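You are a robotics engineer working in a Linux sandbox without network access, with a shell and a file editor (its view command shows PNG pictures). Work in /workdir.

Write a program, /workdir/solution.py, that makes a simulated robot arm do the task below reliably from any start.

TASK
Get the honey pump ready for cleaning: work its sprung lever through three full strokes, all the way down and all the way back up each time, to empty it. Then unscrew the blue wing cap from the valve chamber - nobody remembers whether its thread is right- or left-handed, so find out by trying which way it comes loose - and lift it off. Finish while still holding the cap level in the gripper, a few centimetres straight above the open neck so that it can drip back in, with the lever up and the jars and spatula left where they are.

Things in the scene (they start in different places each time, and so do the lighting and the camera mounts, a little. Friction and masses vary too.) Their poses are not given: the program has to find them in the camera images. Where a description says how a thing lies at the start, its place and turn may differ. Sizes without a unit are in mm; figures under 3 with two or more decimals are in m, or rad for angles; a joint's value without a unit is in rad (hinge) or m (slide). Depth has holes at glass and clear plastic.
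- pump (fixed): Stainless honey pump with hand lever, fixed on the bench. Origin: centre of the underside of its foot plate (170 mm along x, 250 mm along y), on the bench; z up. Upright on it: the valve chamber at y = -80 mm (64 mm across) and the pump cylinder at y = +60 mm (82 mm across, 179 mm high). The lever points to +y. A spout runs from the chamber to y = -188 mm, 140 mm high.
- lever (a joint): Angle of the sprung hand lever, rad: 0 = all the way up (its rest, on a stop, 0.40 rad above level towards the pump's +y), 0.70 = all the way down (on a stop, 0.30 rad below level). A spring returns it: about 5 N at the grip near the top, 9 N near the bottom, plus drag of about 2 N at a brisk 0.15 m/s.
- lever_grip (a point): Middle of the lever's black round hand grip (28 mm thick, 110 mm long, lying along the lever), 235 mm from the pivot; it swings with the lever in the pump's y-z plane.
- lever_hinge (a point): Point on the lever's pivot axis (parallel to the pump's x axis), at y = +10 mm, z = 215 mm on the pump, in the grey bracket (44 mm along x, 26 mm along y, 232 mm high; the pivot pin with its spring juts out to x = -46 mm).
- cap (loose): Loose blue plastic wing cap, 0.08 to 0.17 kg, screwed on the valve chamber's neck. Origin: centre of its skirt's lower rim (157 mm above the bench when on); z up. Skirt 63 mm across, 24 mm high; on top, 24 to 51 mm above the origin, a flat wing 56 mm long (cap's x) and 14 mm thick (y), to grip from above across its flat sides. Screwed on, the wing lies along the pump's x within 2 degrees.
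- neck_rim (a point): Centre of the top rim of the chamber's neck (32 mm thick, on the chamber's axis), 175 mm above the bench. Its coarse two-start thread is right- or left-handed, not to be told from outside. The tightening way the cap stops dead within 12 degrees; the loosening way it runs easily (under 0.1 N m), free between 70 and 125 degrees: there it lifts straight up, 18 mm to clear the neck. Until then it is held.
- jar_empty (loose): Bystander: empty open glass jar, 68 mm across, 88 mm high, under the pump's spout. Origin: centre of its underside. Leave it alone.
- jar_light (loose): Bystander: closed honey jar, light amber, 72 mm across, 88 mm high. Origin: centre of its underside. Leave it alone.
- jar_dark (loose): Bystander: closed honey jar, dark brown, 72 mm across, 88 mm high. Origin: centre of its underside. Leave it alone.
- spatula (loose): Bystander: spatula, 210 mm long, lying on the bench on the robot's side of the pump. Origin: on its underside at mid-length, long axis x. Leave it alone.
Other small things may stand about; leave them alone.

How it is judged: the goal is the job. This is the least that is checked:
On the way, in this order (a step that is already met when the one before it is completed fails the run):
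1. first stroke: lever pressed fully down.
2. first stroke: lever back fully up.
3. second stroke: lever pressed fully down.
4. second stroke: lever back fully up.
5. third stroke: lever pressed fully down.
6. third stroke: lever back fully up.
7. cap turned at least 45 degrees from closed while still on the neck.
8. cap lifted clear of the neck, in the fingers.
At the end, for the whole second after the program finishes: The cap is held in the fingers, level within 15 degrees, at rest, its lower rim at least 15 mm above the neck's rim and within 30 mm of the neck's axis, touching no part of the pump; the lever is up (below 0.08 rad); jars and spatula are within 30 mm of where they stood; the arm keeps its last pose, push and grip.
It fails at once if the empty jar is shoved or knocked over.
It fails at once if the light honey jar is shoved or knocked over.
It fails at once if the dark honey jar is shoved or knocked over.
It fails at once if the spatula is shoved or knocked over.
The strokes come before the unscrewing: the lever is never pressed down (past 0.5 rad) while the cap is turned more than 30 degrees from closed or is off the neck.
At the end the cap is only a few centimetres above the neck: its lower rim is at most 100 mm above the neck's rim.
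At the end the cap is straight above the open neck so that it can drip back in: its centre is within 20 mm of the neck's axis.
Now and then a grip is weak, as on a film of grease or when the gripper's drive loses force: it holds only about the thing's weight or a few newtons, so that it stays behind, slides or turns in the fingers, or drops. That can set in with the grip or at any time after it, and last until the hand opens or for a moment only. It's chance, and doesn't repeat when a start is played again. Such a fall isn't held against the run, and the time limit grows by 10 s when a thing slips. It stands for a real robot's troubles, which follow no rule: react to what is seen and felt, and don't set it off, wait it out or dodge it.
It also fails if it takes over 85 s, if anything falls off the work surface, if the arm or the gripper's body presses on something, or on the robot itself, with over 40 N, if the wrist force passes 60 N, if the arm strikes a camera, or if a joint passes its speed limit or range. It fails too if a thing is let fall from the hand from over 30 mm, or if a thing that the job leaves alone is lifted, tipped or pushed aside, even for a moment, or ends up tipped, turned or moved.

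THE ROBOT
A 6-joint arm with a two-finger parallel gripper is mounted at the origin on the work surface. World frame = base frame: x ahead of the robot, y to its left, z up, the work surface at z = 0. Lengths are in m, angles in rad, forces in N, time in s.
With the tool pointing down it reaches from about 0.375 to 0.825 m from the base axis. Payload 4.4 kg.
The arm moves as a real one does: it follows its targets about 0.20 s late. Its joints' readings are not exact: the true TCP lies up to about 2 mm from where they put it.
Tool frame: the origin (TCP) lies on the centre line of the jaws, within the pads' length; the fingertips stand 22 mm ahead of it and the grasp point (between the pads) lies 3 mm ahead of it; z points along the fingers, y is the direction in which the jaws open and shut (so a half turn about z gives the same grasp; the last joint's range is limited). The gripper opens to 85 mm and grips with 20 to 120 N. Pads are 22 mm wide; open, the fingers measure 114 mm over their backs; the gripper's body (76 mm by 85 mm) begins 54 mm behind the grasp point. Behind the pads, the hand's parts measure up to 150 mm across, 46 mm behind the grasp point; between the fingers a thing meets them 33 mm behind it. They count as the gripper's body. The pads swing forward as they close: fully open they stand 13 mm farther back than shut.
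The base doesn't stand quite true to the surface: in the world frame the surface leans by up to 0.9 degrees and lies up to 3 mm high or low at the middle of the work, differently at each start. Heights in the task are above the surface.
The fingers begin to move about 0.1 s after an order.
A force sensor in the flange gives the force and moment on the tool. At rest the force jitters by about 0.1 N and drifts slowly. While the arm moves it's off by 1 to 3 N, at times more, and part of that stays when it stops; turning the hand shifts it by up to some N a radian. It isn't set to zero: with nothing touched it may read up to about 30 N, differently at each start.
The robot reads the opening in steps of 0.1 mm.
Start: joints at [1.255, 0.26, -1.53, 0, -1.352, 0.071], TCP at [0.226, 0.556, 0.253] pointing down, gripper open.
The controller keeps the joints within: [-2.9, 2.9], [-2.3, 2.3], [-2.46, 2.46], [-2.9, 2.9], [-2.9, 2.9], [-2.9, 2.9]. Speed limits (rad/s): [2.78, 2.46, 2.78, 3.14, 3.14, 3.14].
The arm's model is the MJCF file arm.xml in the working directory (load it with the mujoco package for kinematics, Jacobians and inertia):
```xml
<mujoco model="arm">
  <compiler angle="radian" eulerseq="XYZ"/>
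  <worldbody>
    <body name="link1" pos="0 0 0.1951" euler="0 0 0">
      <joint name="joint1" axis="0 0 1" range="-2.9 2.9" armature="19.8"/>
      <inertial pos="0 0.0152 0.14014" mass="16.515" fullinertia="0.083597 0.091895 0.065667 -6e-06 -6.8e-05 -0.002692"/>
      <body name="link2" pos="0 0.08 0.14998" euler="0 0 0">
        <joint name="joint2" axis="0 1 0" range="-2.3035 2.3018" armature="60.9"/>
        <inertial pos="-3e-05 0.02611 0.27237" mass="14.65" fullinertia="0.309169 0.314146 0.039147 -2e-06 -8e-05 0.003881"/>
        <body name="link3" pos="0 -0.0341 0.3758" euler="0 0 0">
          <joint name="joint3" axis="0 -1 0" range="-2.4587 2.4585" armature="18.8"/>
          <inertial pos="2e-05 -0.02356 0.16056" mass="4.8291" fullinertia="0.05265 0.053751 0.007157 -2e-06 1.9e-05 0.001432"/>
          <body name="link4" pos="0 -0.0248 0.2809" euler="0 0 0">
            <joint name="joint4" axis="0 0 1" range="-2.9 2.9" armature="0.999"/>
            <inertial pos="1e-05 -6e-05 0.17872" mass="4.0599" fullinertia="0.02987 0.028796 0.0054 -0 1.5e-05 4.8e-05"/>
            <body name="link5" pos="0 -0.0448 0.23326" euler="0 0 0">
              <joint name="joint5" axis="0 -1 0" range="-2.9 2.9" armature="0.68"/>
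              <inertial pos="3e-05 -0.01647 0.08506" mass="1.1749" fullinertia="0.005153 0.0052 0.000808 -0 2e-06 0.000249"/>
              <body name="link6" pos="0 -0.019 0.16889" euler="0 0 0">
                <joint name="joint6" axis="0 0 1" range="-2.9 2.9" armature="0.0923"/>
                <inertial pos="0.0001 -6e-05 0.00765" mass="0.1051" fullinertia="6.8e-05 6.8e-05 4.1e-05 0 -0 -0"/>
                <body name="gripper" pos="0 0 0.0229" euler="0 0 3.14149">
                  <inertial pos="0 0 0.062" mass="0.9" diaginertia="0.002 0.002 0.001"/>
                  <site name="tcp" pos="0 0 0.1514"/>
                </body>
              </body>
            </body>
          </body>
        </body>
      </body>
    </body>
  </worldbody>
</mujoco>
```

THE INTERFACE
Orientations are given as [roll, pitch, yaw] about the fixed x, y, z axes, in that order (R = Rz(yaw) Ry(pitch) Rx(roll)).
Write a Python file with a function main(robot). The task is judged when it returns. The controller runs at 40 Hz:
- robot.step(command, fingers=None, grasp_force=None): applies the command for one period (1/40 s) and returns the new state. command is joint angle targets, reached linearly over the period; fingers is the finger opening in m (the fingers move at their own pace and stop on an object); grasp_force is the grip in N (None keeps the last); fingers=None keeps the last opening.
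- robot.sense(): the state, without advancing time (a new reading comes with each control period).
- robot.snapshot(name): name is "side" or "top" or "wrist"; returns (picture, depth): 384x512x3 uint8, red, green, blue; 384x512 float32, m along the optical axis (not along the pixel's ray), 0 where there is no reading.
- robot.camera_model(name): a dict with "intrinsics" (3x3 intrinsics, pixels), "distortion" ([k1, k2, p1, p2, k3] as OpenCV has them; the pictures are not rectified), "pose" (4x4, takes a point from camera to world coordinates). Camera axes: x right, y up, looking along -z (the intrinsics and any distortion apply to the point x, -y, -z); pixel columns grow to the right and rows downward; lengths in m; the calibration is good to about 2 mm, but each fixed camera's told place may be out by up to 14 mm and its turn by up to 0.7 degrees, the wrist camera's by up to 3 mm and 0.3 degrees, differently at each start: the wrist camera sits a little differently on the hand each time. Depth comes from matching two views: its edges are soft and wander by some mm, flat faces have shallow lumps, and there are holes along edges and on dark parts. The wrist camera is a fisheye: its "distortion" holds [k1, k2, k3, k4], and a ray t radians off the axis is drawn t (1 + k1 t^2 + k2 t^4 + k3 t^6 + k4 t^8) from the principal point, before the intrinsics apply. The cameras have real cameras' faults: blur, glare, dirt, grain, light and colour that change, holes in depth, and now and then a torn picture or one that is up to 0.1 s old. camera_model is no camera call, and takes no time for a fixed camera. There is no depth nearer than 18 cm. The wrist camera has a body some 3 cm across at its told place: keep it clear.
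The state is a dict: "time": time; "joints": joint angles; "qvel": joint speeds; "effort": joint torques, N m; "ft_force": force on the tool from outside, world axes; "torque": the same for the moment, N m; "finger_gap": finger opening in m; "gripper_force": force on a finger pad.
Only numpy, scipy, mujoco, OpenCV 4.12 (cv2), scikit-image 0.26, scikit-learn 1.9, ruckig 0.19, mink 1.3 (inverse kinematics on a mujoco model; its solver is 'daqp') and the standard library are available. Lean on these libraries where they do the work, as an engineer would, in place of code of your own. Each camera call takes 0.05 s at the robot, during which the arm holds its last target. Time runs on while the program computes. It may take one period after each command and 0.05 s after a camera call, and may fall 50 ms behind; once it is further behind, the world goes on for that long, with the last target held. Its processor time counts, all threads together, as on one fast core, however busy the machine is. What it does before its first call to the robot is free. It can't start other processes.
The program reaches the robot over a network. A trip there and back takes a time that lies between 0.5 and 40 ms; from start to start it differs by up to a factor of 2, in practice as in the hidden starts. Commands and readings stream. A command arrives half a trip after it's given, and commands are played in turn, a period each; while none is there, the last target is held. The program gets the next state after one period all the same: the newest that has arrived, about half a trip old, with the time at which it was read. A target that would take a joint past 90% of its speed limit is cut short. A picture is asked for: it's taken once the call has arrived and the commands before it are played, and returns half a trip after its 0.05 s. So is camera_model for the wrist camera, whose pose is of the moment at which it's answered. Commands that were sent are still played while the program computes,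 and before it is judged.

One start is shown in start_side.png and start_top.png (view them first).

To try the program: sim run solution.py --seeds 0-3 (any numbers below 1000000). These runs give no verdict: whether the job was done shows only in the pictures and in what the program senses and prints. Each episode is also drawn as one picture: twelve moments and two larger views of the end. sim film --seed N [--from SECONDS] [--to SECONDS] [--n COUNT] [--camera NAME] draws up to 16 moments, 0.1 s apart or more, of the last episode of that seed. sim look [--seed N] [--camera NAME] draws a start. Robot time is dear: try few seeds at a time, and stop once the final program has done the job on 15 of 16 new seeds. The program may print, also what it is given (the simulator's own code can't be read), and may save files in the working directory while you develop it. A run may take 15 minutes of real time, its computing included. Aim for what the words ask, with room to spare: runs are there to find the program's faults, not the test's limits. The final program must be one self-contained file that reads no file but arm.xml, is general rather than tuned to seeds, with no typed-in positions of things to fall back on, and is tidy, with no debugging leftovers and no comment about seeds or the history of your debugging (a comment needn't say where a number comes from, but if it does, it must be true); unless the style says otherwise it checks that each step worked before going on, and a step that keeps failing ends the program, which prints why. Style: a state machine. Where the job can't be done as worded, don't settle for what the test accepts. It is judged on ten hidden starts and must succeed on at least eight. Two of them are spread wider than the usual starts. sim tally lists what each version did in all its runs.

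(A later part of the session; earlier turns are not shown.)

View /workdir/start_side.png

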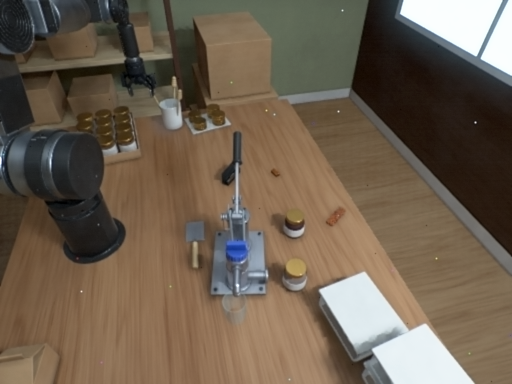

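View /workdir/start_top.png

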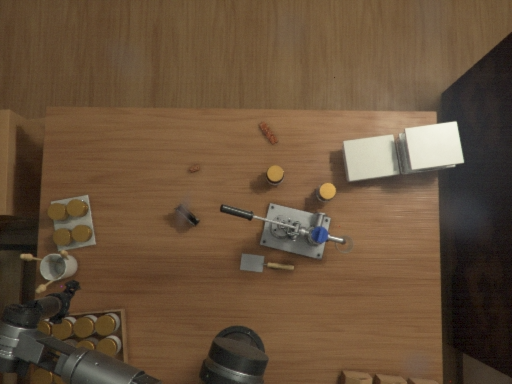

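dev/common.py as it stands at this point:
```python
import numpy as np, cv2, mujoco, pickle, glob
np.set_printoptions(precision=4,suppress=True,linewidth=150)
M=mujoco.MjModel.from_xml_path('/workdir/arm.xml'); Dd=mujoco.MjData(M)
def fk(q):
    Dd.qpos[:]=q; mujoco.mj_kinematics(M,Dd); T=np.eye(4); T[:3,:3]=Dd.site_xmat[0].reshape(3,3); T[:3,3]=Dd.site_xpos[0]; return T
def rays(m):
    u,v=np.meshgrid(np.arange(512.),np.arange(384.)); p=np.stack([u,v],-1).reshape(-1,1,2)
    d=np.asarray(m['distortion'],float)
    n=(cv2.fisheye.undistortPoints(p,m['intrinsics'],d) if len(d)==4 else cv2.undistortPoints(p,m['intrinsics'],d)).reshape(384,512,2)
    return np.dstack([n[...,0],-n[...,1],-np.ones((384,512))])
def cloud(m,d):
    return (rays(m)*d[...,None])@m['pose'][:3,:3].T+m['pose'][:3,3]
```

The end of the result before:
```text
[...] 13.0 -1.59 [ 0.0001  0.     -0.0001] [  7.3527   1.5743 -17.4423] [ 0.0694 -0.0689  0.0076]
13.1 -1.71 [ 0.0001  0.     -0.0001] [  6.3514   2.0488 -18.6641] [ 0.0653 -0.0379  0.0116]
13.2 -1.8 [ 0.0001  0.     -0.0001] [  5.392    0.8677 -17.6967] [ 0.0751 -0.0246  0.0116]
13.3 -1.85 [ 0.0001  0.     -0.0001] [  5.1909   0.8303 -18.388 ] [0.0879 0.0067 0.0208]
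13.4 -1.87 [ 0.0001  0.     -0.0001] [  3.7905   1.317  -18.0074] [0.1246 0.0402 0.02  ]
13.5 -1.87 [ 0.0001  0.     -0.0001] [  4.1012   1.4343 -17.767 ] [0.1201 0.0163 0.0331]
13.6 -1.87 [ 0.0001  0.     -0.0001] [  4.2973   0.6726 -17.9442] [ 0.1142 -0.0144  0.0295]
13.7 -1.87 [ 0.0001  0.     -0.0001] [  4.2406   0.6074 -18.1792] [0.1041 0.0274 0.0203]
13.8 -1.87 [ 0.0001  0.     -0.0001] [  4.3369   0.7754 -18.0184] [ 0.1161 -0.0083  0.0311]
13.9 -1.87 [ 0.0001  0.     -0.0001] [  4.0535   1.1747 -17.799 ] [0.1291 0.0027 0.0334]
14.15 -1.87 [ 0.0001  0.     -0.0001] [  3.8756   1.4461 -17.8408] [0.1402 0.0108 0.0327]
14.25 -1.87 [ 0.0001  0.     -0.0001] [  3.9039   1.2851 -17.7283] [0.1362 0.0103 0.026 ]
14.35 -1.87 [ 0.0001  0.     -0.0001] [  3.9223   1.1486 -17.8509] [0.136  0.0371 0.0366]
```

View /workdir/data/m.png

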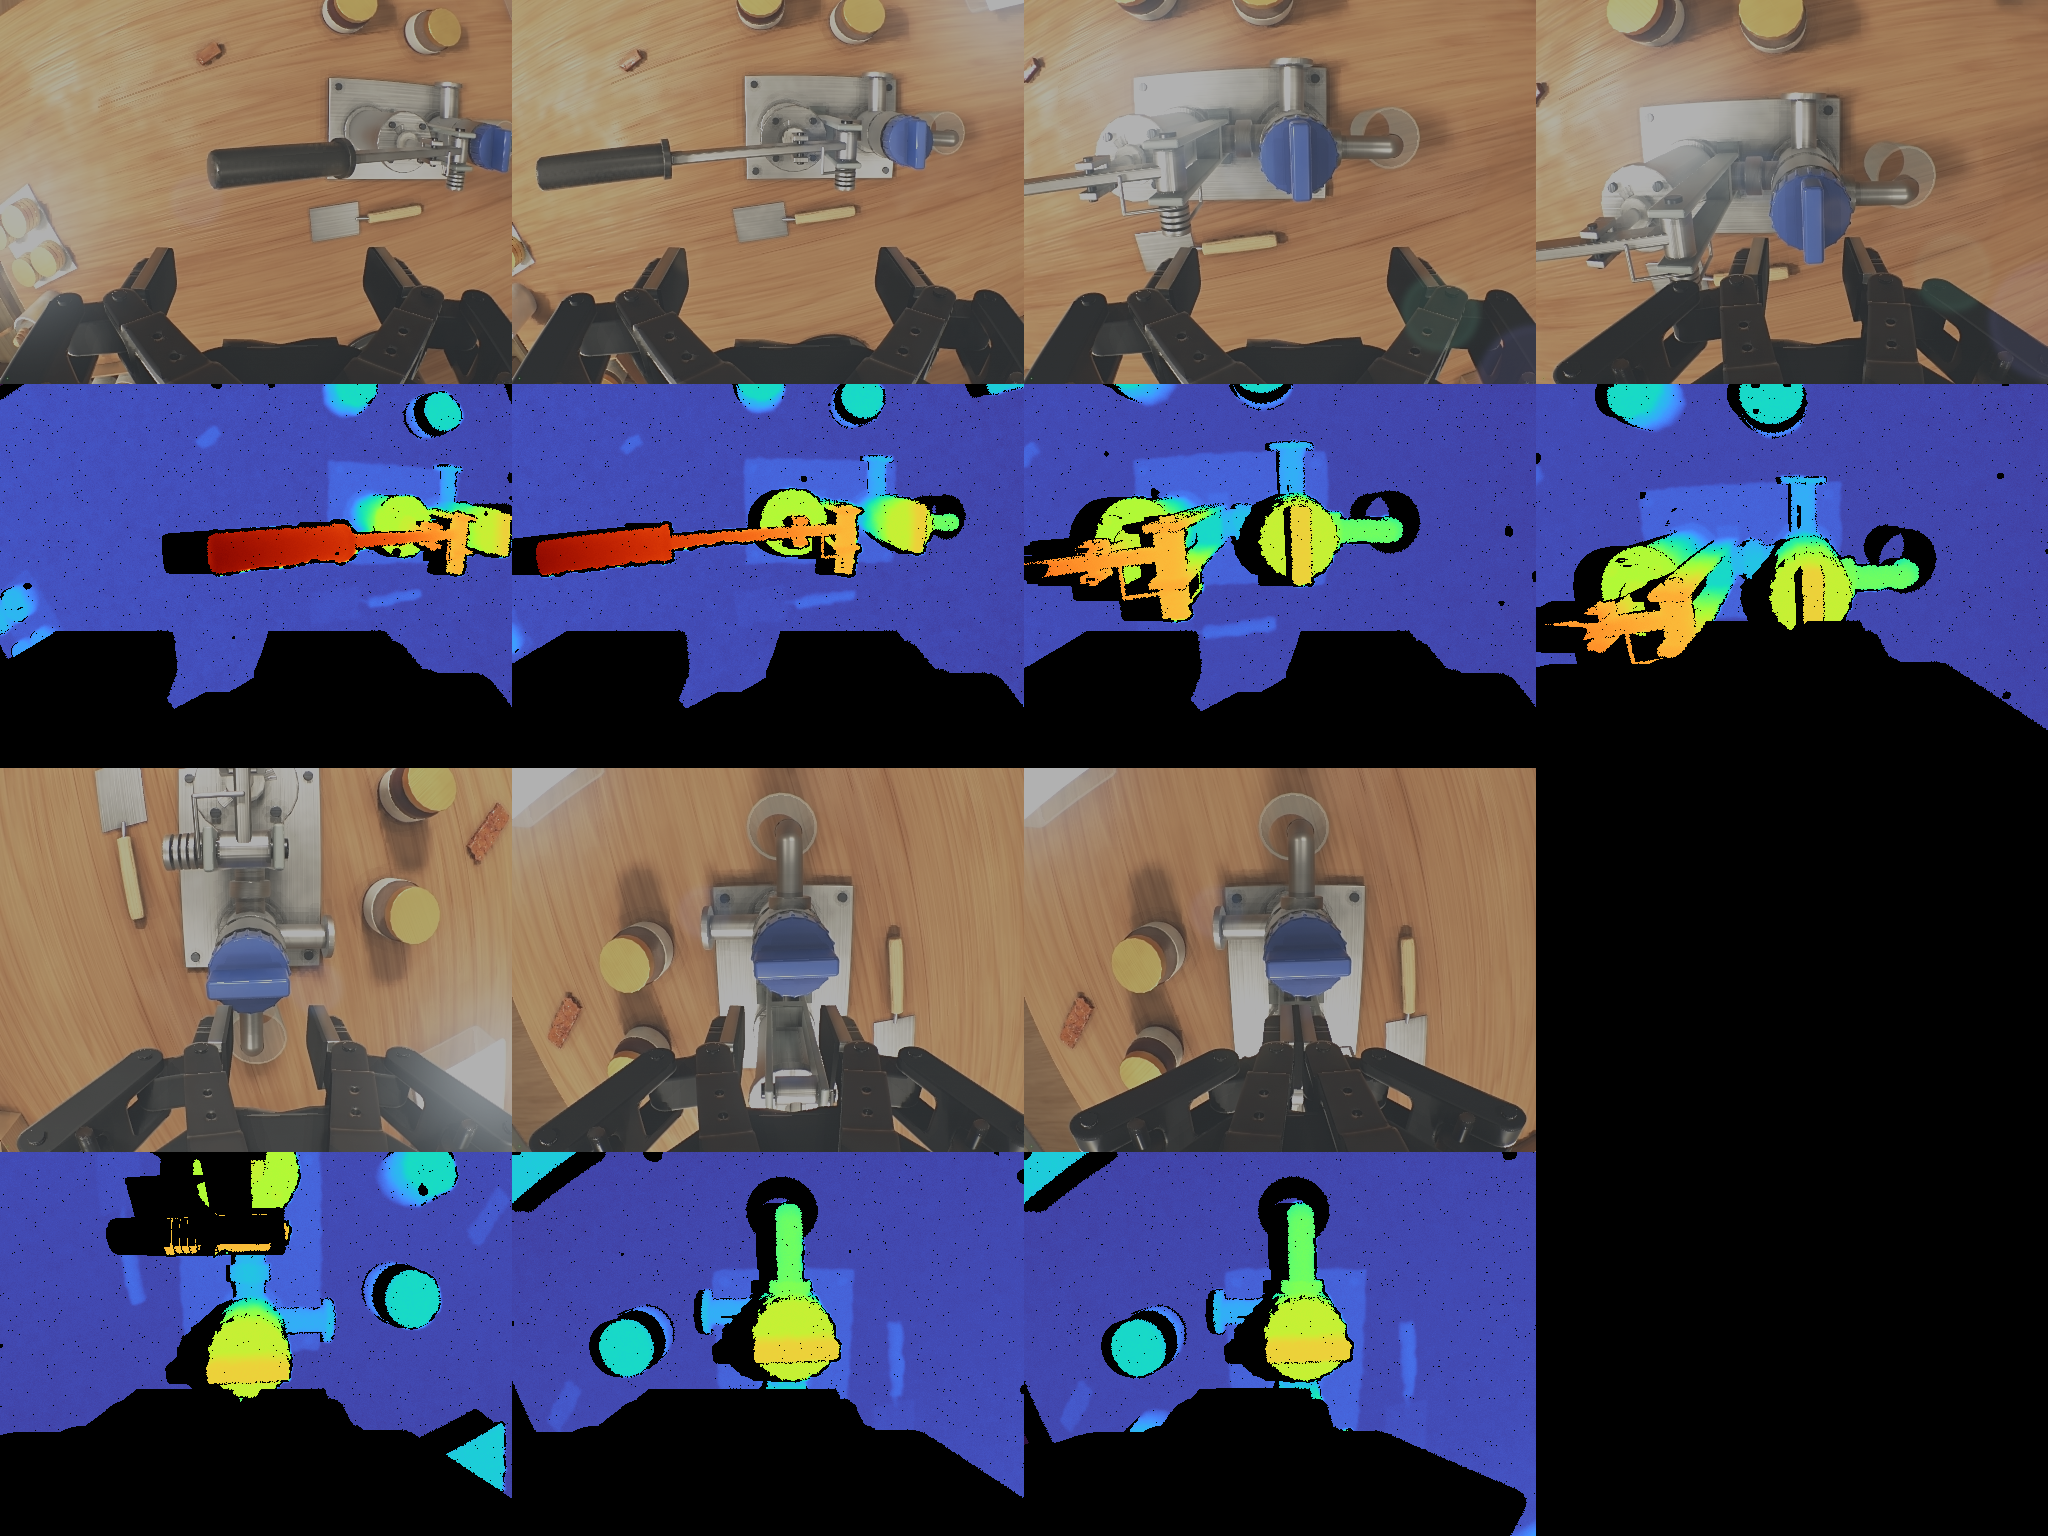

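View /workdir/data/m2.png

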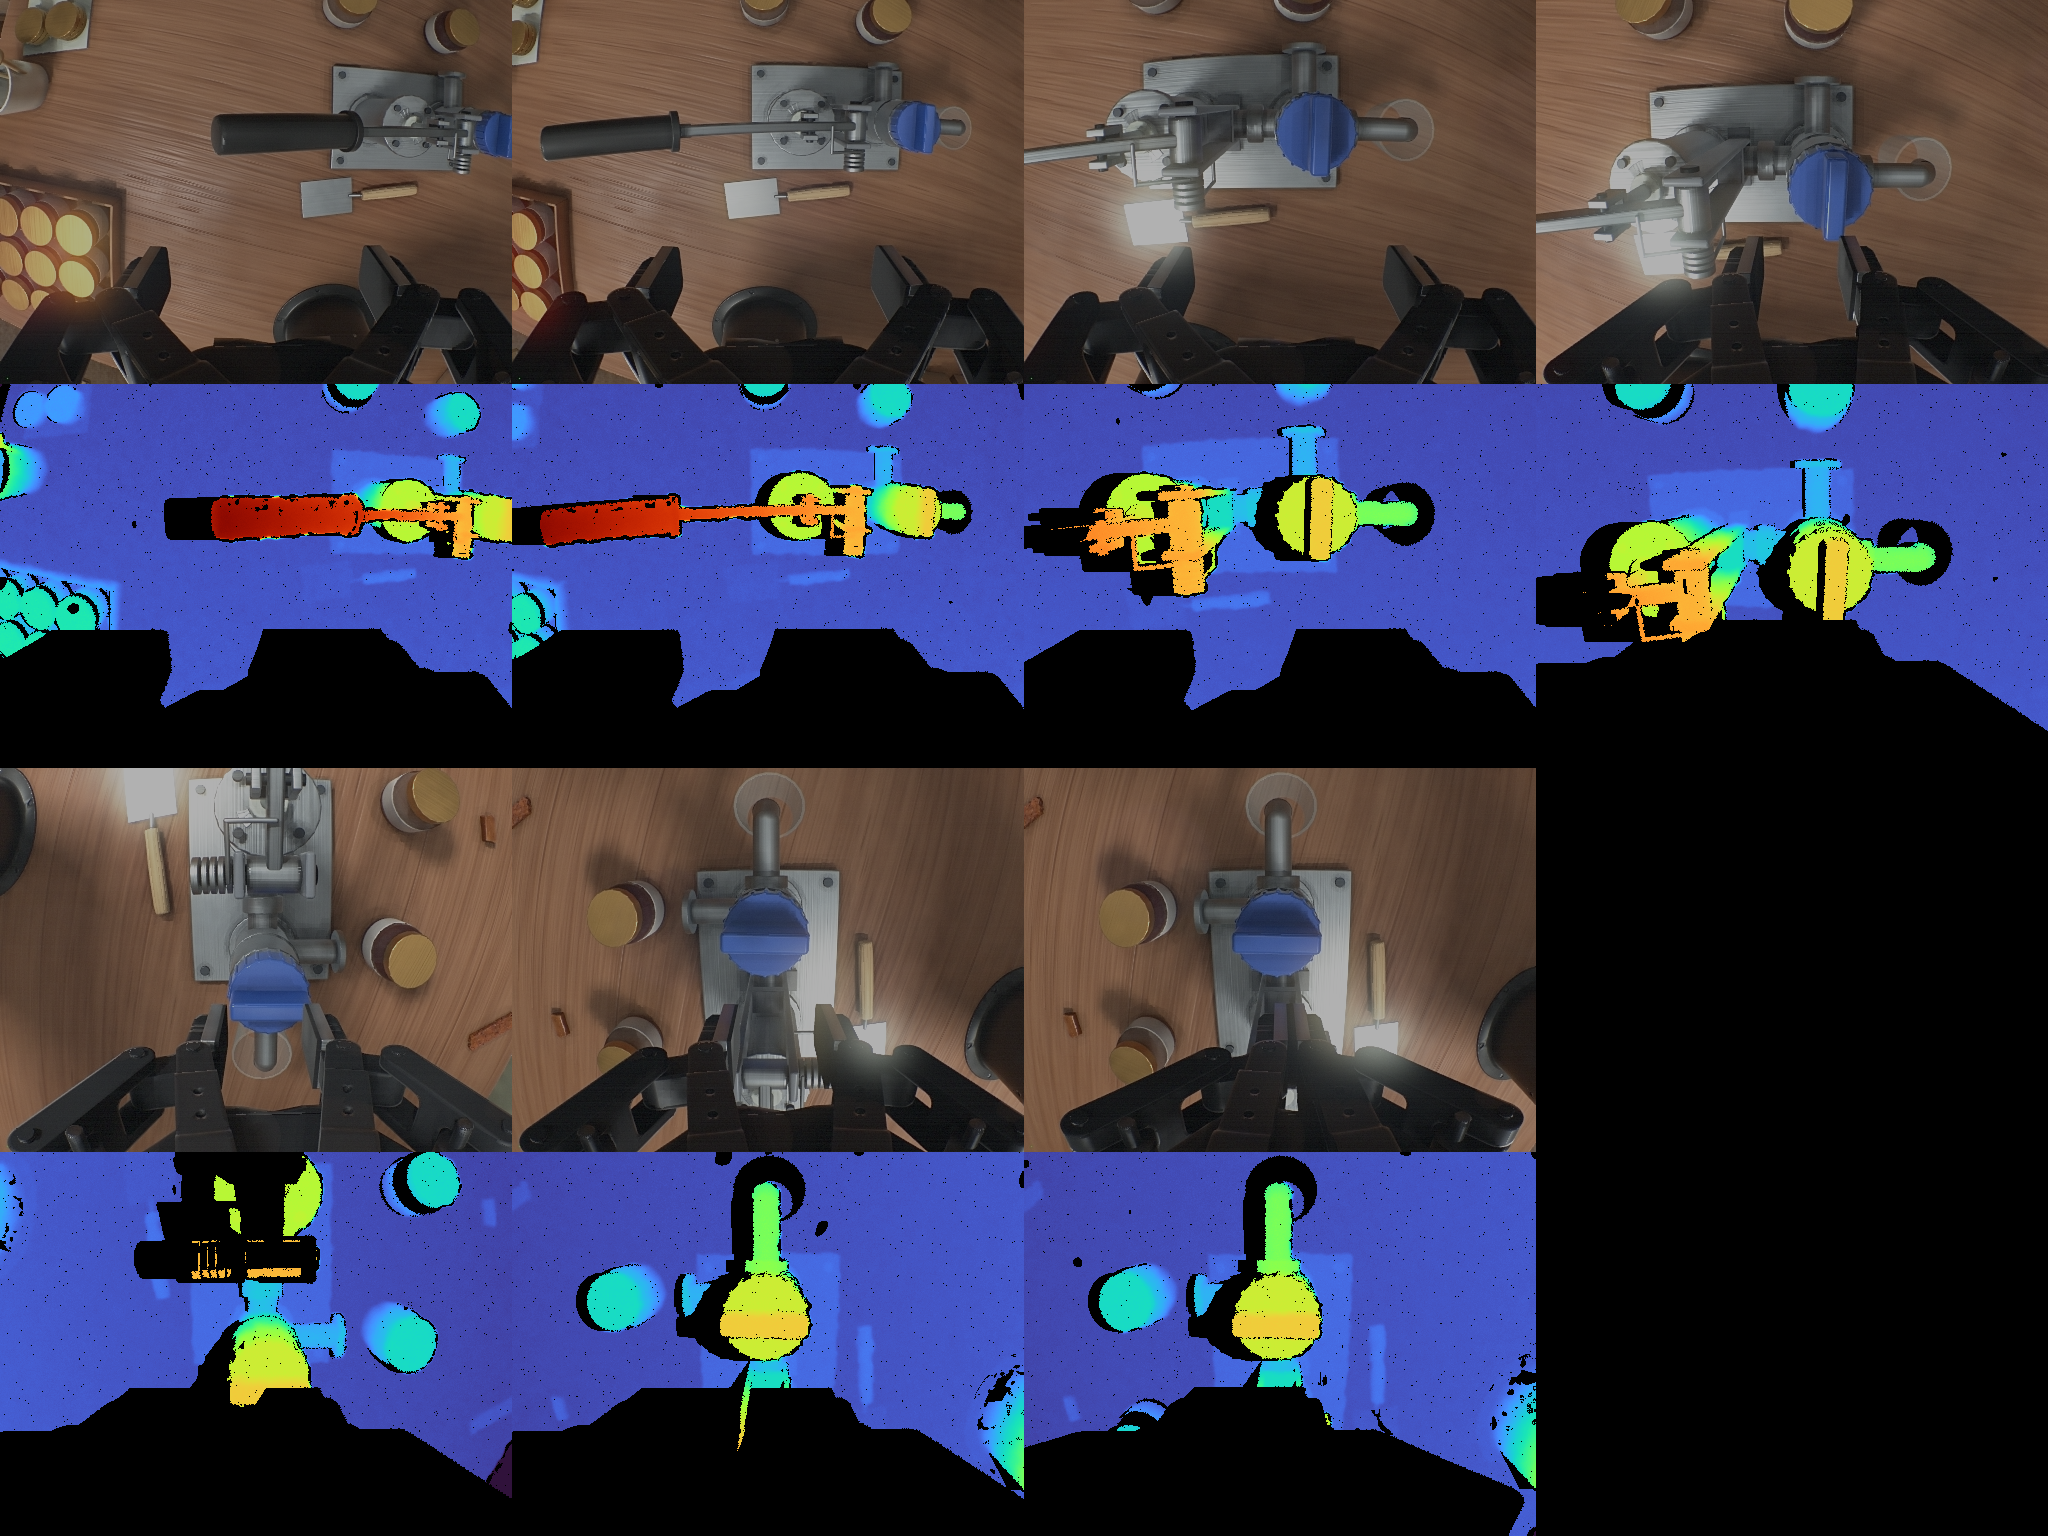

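```bash
cd /workdir; cat > dev/v4.py <<'E'
from common import *
from scipy.optimize import least_squares
for f in sorted(glob.glob('/workdir/data/d1_*')):
    D=pickle.load(open(f,'rb')); cap=D['cap']; print(f,np.degrees(D['yaw']))
    for i,(m,S,s) in enumerate(D['V']):
      for im,dp in S[:1]:
        P=cloud(m,dp)[dp>0]
        B=P[(abs(P[:,2])<.03)&(np.hypot(*(P[:,:2]-cap[:2]).T)<.35)][::10]
        A=np.c_[B[:,:2]-cap[:2],np.ones(len(B))]; k=np.ones(len(B),bool)
        for t in (.008,.004,.003,.002): c=np.linalg.lstsq(A[k],B[k,2],rcond=None)[0]; k=abs(A@c-B[:,2])<t
        h=P[:,2]-np.c_[P[:,:2]-cap[:2],np.ones(len(P))]@c
        r=np.hypot(*(P[:,:2]-cap[:2]).T)
        W=P[(r<.055)&(h>.2)&(h<.216)]
        out=f'{i} tilt {np.degrees(c[:2])} z0 {c[2]:.4f} {k.mean():.2f}'
        if len(W)>50:
            zt=np.median(W[:,2]); W=W[abs(W[:,2]-zt)<.003]
            mu=W.mean(0); w,v=np.linalg.eigh(np.cov(W[:,:2].T)); L=(W[:,:2]-mu[:2])@v; lo,hi=np.percentile(L,[2,98],axis=0)
            ctr=mu[:2]+v@((lo+hi)/2); ang=np.degrees(np.arctan(v[1,1]/v[0,1]))
            out+=f' wing n {len(W)} {ctr} z {zt:.4f} h {zt-c[2]:.4f} size {(hi-lo)/.96} ang {ang:.1f}'
        print(out)
        if i<2:
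            G=P[(np.hypot(*(P[:,:2]-D['gp'][:2]).T)<.08)&(h>.27)&(h<.36)]
            mu=G.mean(0)
            def res(x):
                d=np.array([-np.sin(x[2])*np.cos(x[3]),np.cos(x[2])*np.cos(x[3]),np.sin(x[3])]); ex=np.array([np.cos(x[2]),np.sin(x[2]),0])
                o=mu+x[0]*ex+[0,0,x[1]]; e=G[::5]-o; res.o=o;res.d=d
                return np.linalg.norm(e-np.outer(e@d,d),axis=1)-.014
            o=least_squares(res,[0,-.012,D['yaw'],.4],loss='soft_l1',f_scale=.001); res(o.x)
            t=(G-res.o)@res.d; lo,hi=np.percentile(t,[1,99]); mid=res.o+res.d*(lo+hi)/2
            print('   grip',len(G),mid,'h',mid[2]-np.r_[mid[:2]-cap[:2],1]@c,o.x[:2],np.degrees(o.x[2]),o.x[3],hi-lo,np.median(abs(o.fun)), 'cap pred',mid[:2]-res.d[:2]/np.hypot(*res.d[:2])*(.09+.235*np.cos(.4)))
E
python dev/v4.py
```

```text
/workdir/data/d1_0.440.pkl 15.16322783630343
0 tilt [-0.8183 -0.165 ] z0 0.0031 0.77 wing n 203 [ 0.4453 -0.0416] z 0.2082 h 0.2050 size [0.0716 0.0651] ang -5.0
   grip 5395 [0.3724 0.2238 0.309 ] h 0.3057257413201451 [-0.0011 -0.0113] 15.2612641076116 0.3928954053237598 0.11348516942319666 0.0005062755792561834 cap pred [ 0.4531 -0.0718]
1 tilt [-0.8899 -0.1771] z0 0.0027 0.79 wing n 434 [ 0.4515 -0.0684] z 0.2098 h 0.2071 size [0.0131 0.051 ] ang 15.4
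   grip 4683 [0.3726 0.2209 0.3069] h 0.30406206383510287 [-0.0009 -0.012 ] 14.903743433869781 0.3981957997281685 0.11601241415726765 0.0005274354938793659 cap pred [ 0.4515 -0.0752]
2 tilt [-0.9383 -0.1639] z0 0.0028 0.81 wing n 1531 [ 0.4519 -0.0673] z 0.2106 h 0.2078 size [0.0135 0.0527] ang 14.6
3 tilt [-0.9219 -0.1777] z0 0.0029 0.83 wing n 1547 [ 0.4534 -0.0666] z 0.2107 h 0.2079 size [0.0127 0.0511] ang 13.9
4 tilt [-0.8722 -0.3128] z0 0.0030 0.83 wing n 654 [ 0.4447 -0.0688] z 0.2104 h 0.2074 size [0.0133 0.0442] ang 25.6
5 tilt [-0.7547 -0.0717] z0 0.0030 0.86 wing n 1763 [ 0.4555 -0.0683] z 0.2108 h 0.2077 size [0.0129 0.053 ] ang 14.7
6 tilt [-0.7567 -0.0694] z0 0.0030 0.85 wing n 1720 [ 0.4556 -0.0681] z 0.2108 h 0.2078 size [0.0127 0.0527] ang 15.3
/workdir/data/d1_0.517.pkl -14.989697900174002
0 tilt [0.0443 0.3162] z0 0.0003 0.77 wing n 278 [ 0.5014 -0.1751] z 0.2067 h 0.2064 size [0.0141 0.053 ] ang -11.1
   grip 5324 [0.5743 0.1175 0.3073] h 0.30542891477661 [-0.0023 -0.0113] -14.008011059980499 0.4033690357088954 0.11597280015306802 0.0004765489533633451 cap pred [ 0.5001 -0.1798]
1 tilt [-0.0174  0.329 ] z0 -0.0006 0.79 wing n 436 [ 0.5019 -0.1749] z 0.2067 h 0.2073 size [0.0131 0.0529] ang -14.6
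   grip 4618 [0.5738 0.1146 0.3049] h 0.30391408581612345 [-0.0019 -0.0119] -14.081663373417 0.4073212872262965 0.1184437269644001 0.0005351506391977692 cap pred [ 0.4993 -0.1826]
2 tilt [-0.0307  0.3414] z0 -0.0012 0.82 wing n 1374 [ 0.5025 -0.1737] z 0.2070 h 0.2082 size [0.0128 0.0523] ang -12.9
3 tilt [-0.0474  0.3304] z0 -0.0012 0.84 wing n 1000 [ 0.5119 -0.1757] z 0.2070 h 0.2082 size [0.0132 0.0343] ang -13.3
4 tilt [0.1381 0.4369] z0 -0.0010 0.79 wing n 1535 [ 0.5036 -0.1749] z 0.2070 h 0.2080 size [0.0133 0.0534] ang -12.6
5 tilt [-0.0809  0.5249] z0 -0.0010 0.88 wing n 1538 [ 0.5041 -0.1721] z 0.2070 h 0.2080 size [0.0125 0.0537] ang -12.3
6 tilt [-0.0775  0.5545] z0 -0.0010 0.87 wing n 1580 [ 0.5041 -0.1722] z 0.2069 h 0.2079 size [0.0128 0.0532] ang -12.8
/workdir/data/d1_0.531.pkl -17.0296068474865
0 tilt [-0.0488  0.5671] z0 0.0070 0.76 wing n 266 [ 0.5243 -0.1048] z 0.2129 h 0.2059 size [0.013  0.0523] ang -15.5
   grip 5643 [0.6082 0.1811 0.313 ] h 0.30327303510146136 [-0.0021 -0.0113] -16.658116547830723 0.40461067754706725 0.11611020661229332 0.0004904886466969589 cap pred [ 0.5204 -0.1125]
1 tilt [-0.0881  0.5903] z0 0.0071 0.79 wing n 484 [ 0.5236 -0.1055] z 0.2134 h 0.2063 size [0.0137 0.0518] ang -14.1
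   grip 4832 [0.6069 0.1776 0.3116] h 0.30167681322495865 [-0.0017 -0.0117] -16.707873338345934 0.4062837187415298 0.11867617569666056 0.0005459999152711507 cap pred [ 0.5188 -0.1159]
2 tilt [-0.1336  0.5929] z0 0.0068 0.82 wing n 1459 [ 0.5234 -0.1066] z 0.2137 h 0.2069 size [0.0125 0.0527] ang -14.4
3 tilt [-0.1619  0.5894] z0 0.0067 0.83 wing n 1233 [ 0.5298 -0.1088] z 0.2135 h 0.2068 size [0.0136 0.0398] ang -17.4
4 tilt [-0.3846  0.291 ] z0 0.0068 0.83 wing n 1597 [ 0.5236 -0.107 ] z 0.2136 h 0.2068 size [0.0131 0.0536] ang -14.6
5 tilt [0.1585 0.3436] z0 0.0068 0.90 wing n 1660 [ 0.5234 -0.1059] z 0.2135 h 0.2068 size [0.0128 0.0538] ang -14.7
6 tilt [0.1587 0.3468] z0 0.0068 0.89 wing n 1662 [ 0.5236 -0.106 ] z 0.2135 h 0.2068 size [0.0128 0.0533] ang -14.7
```

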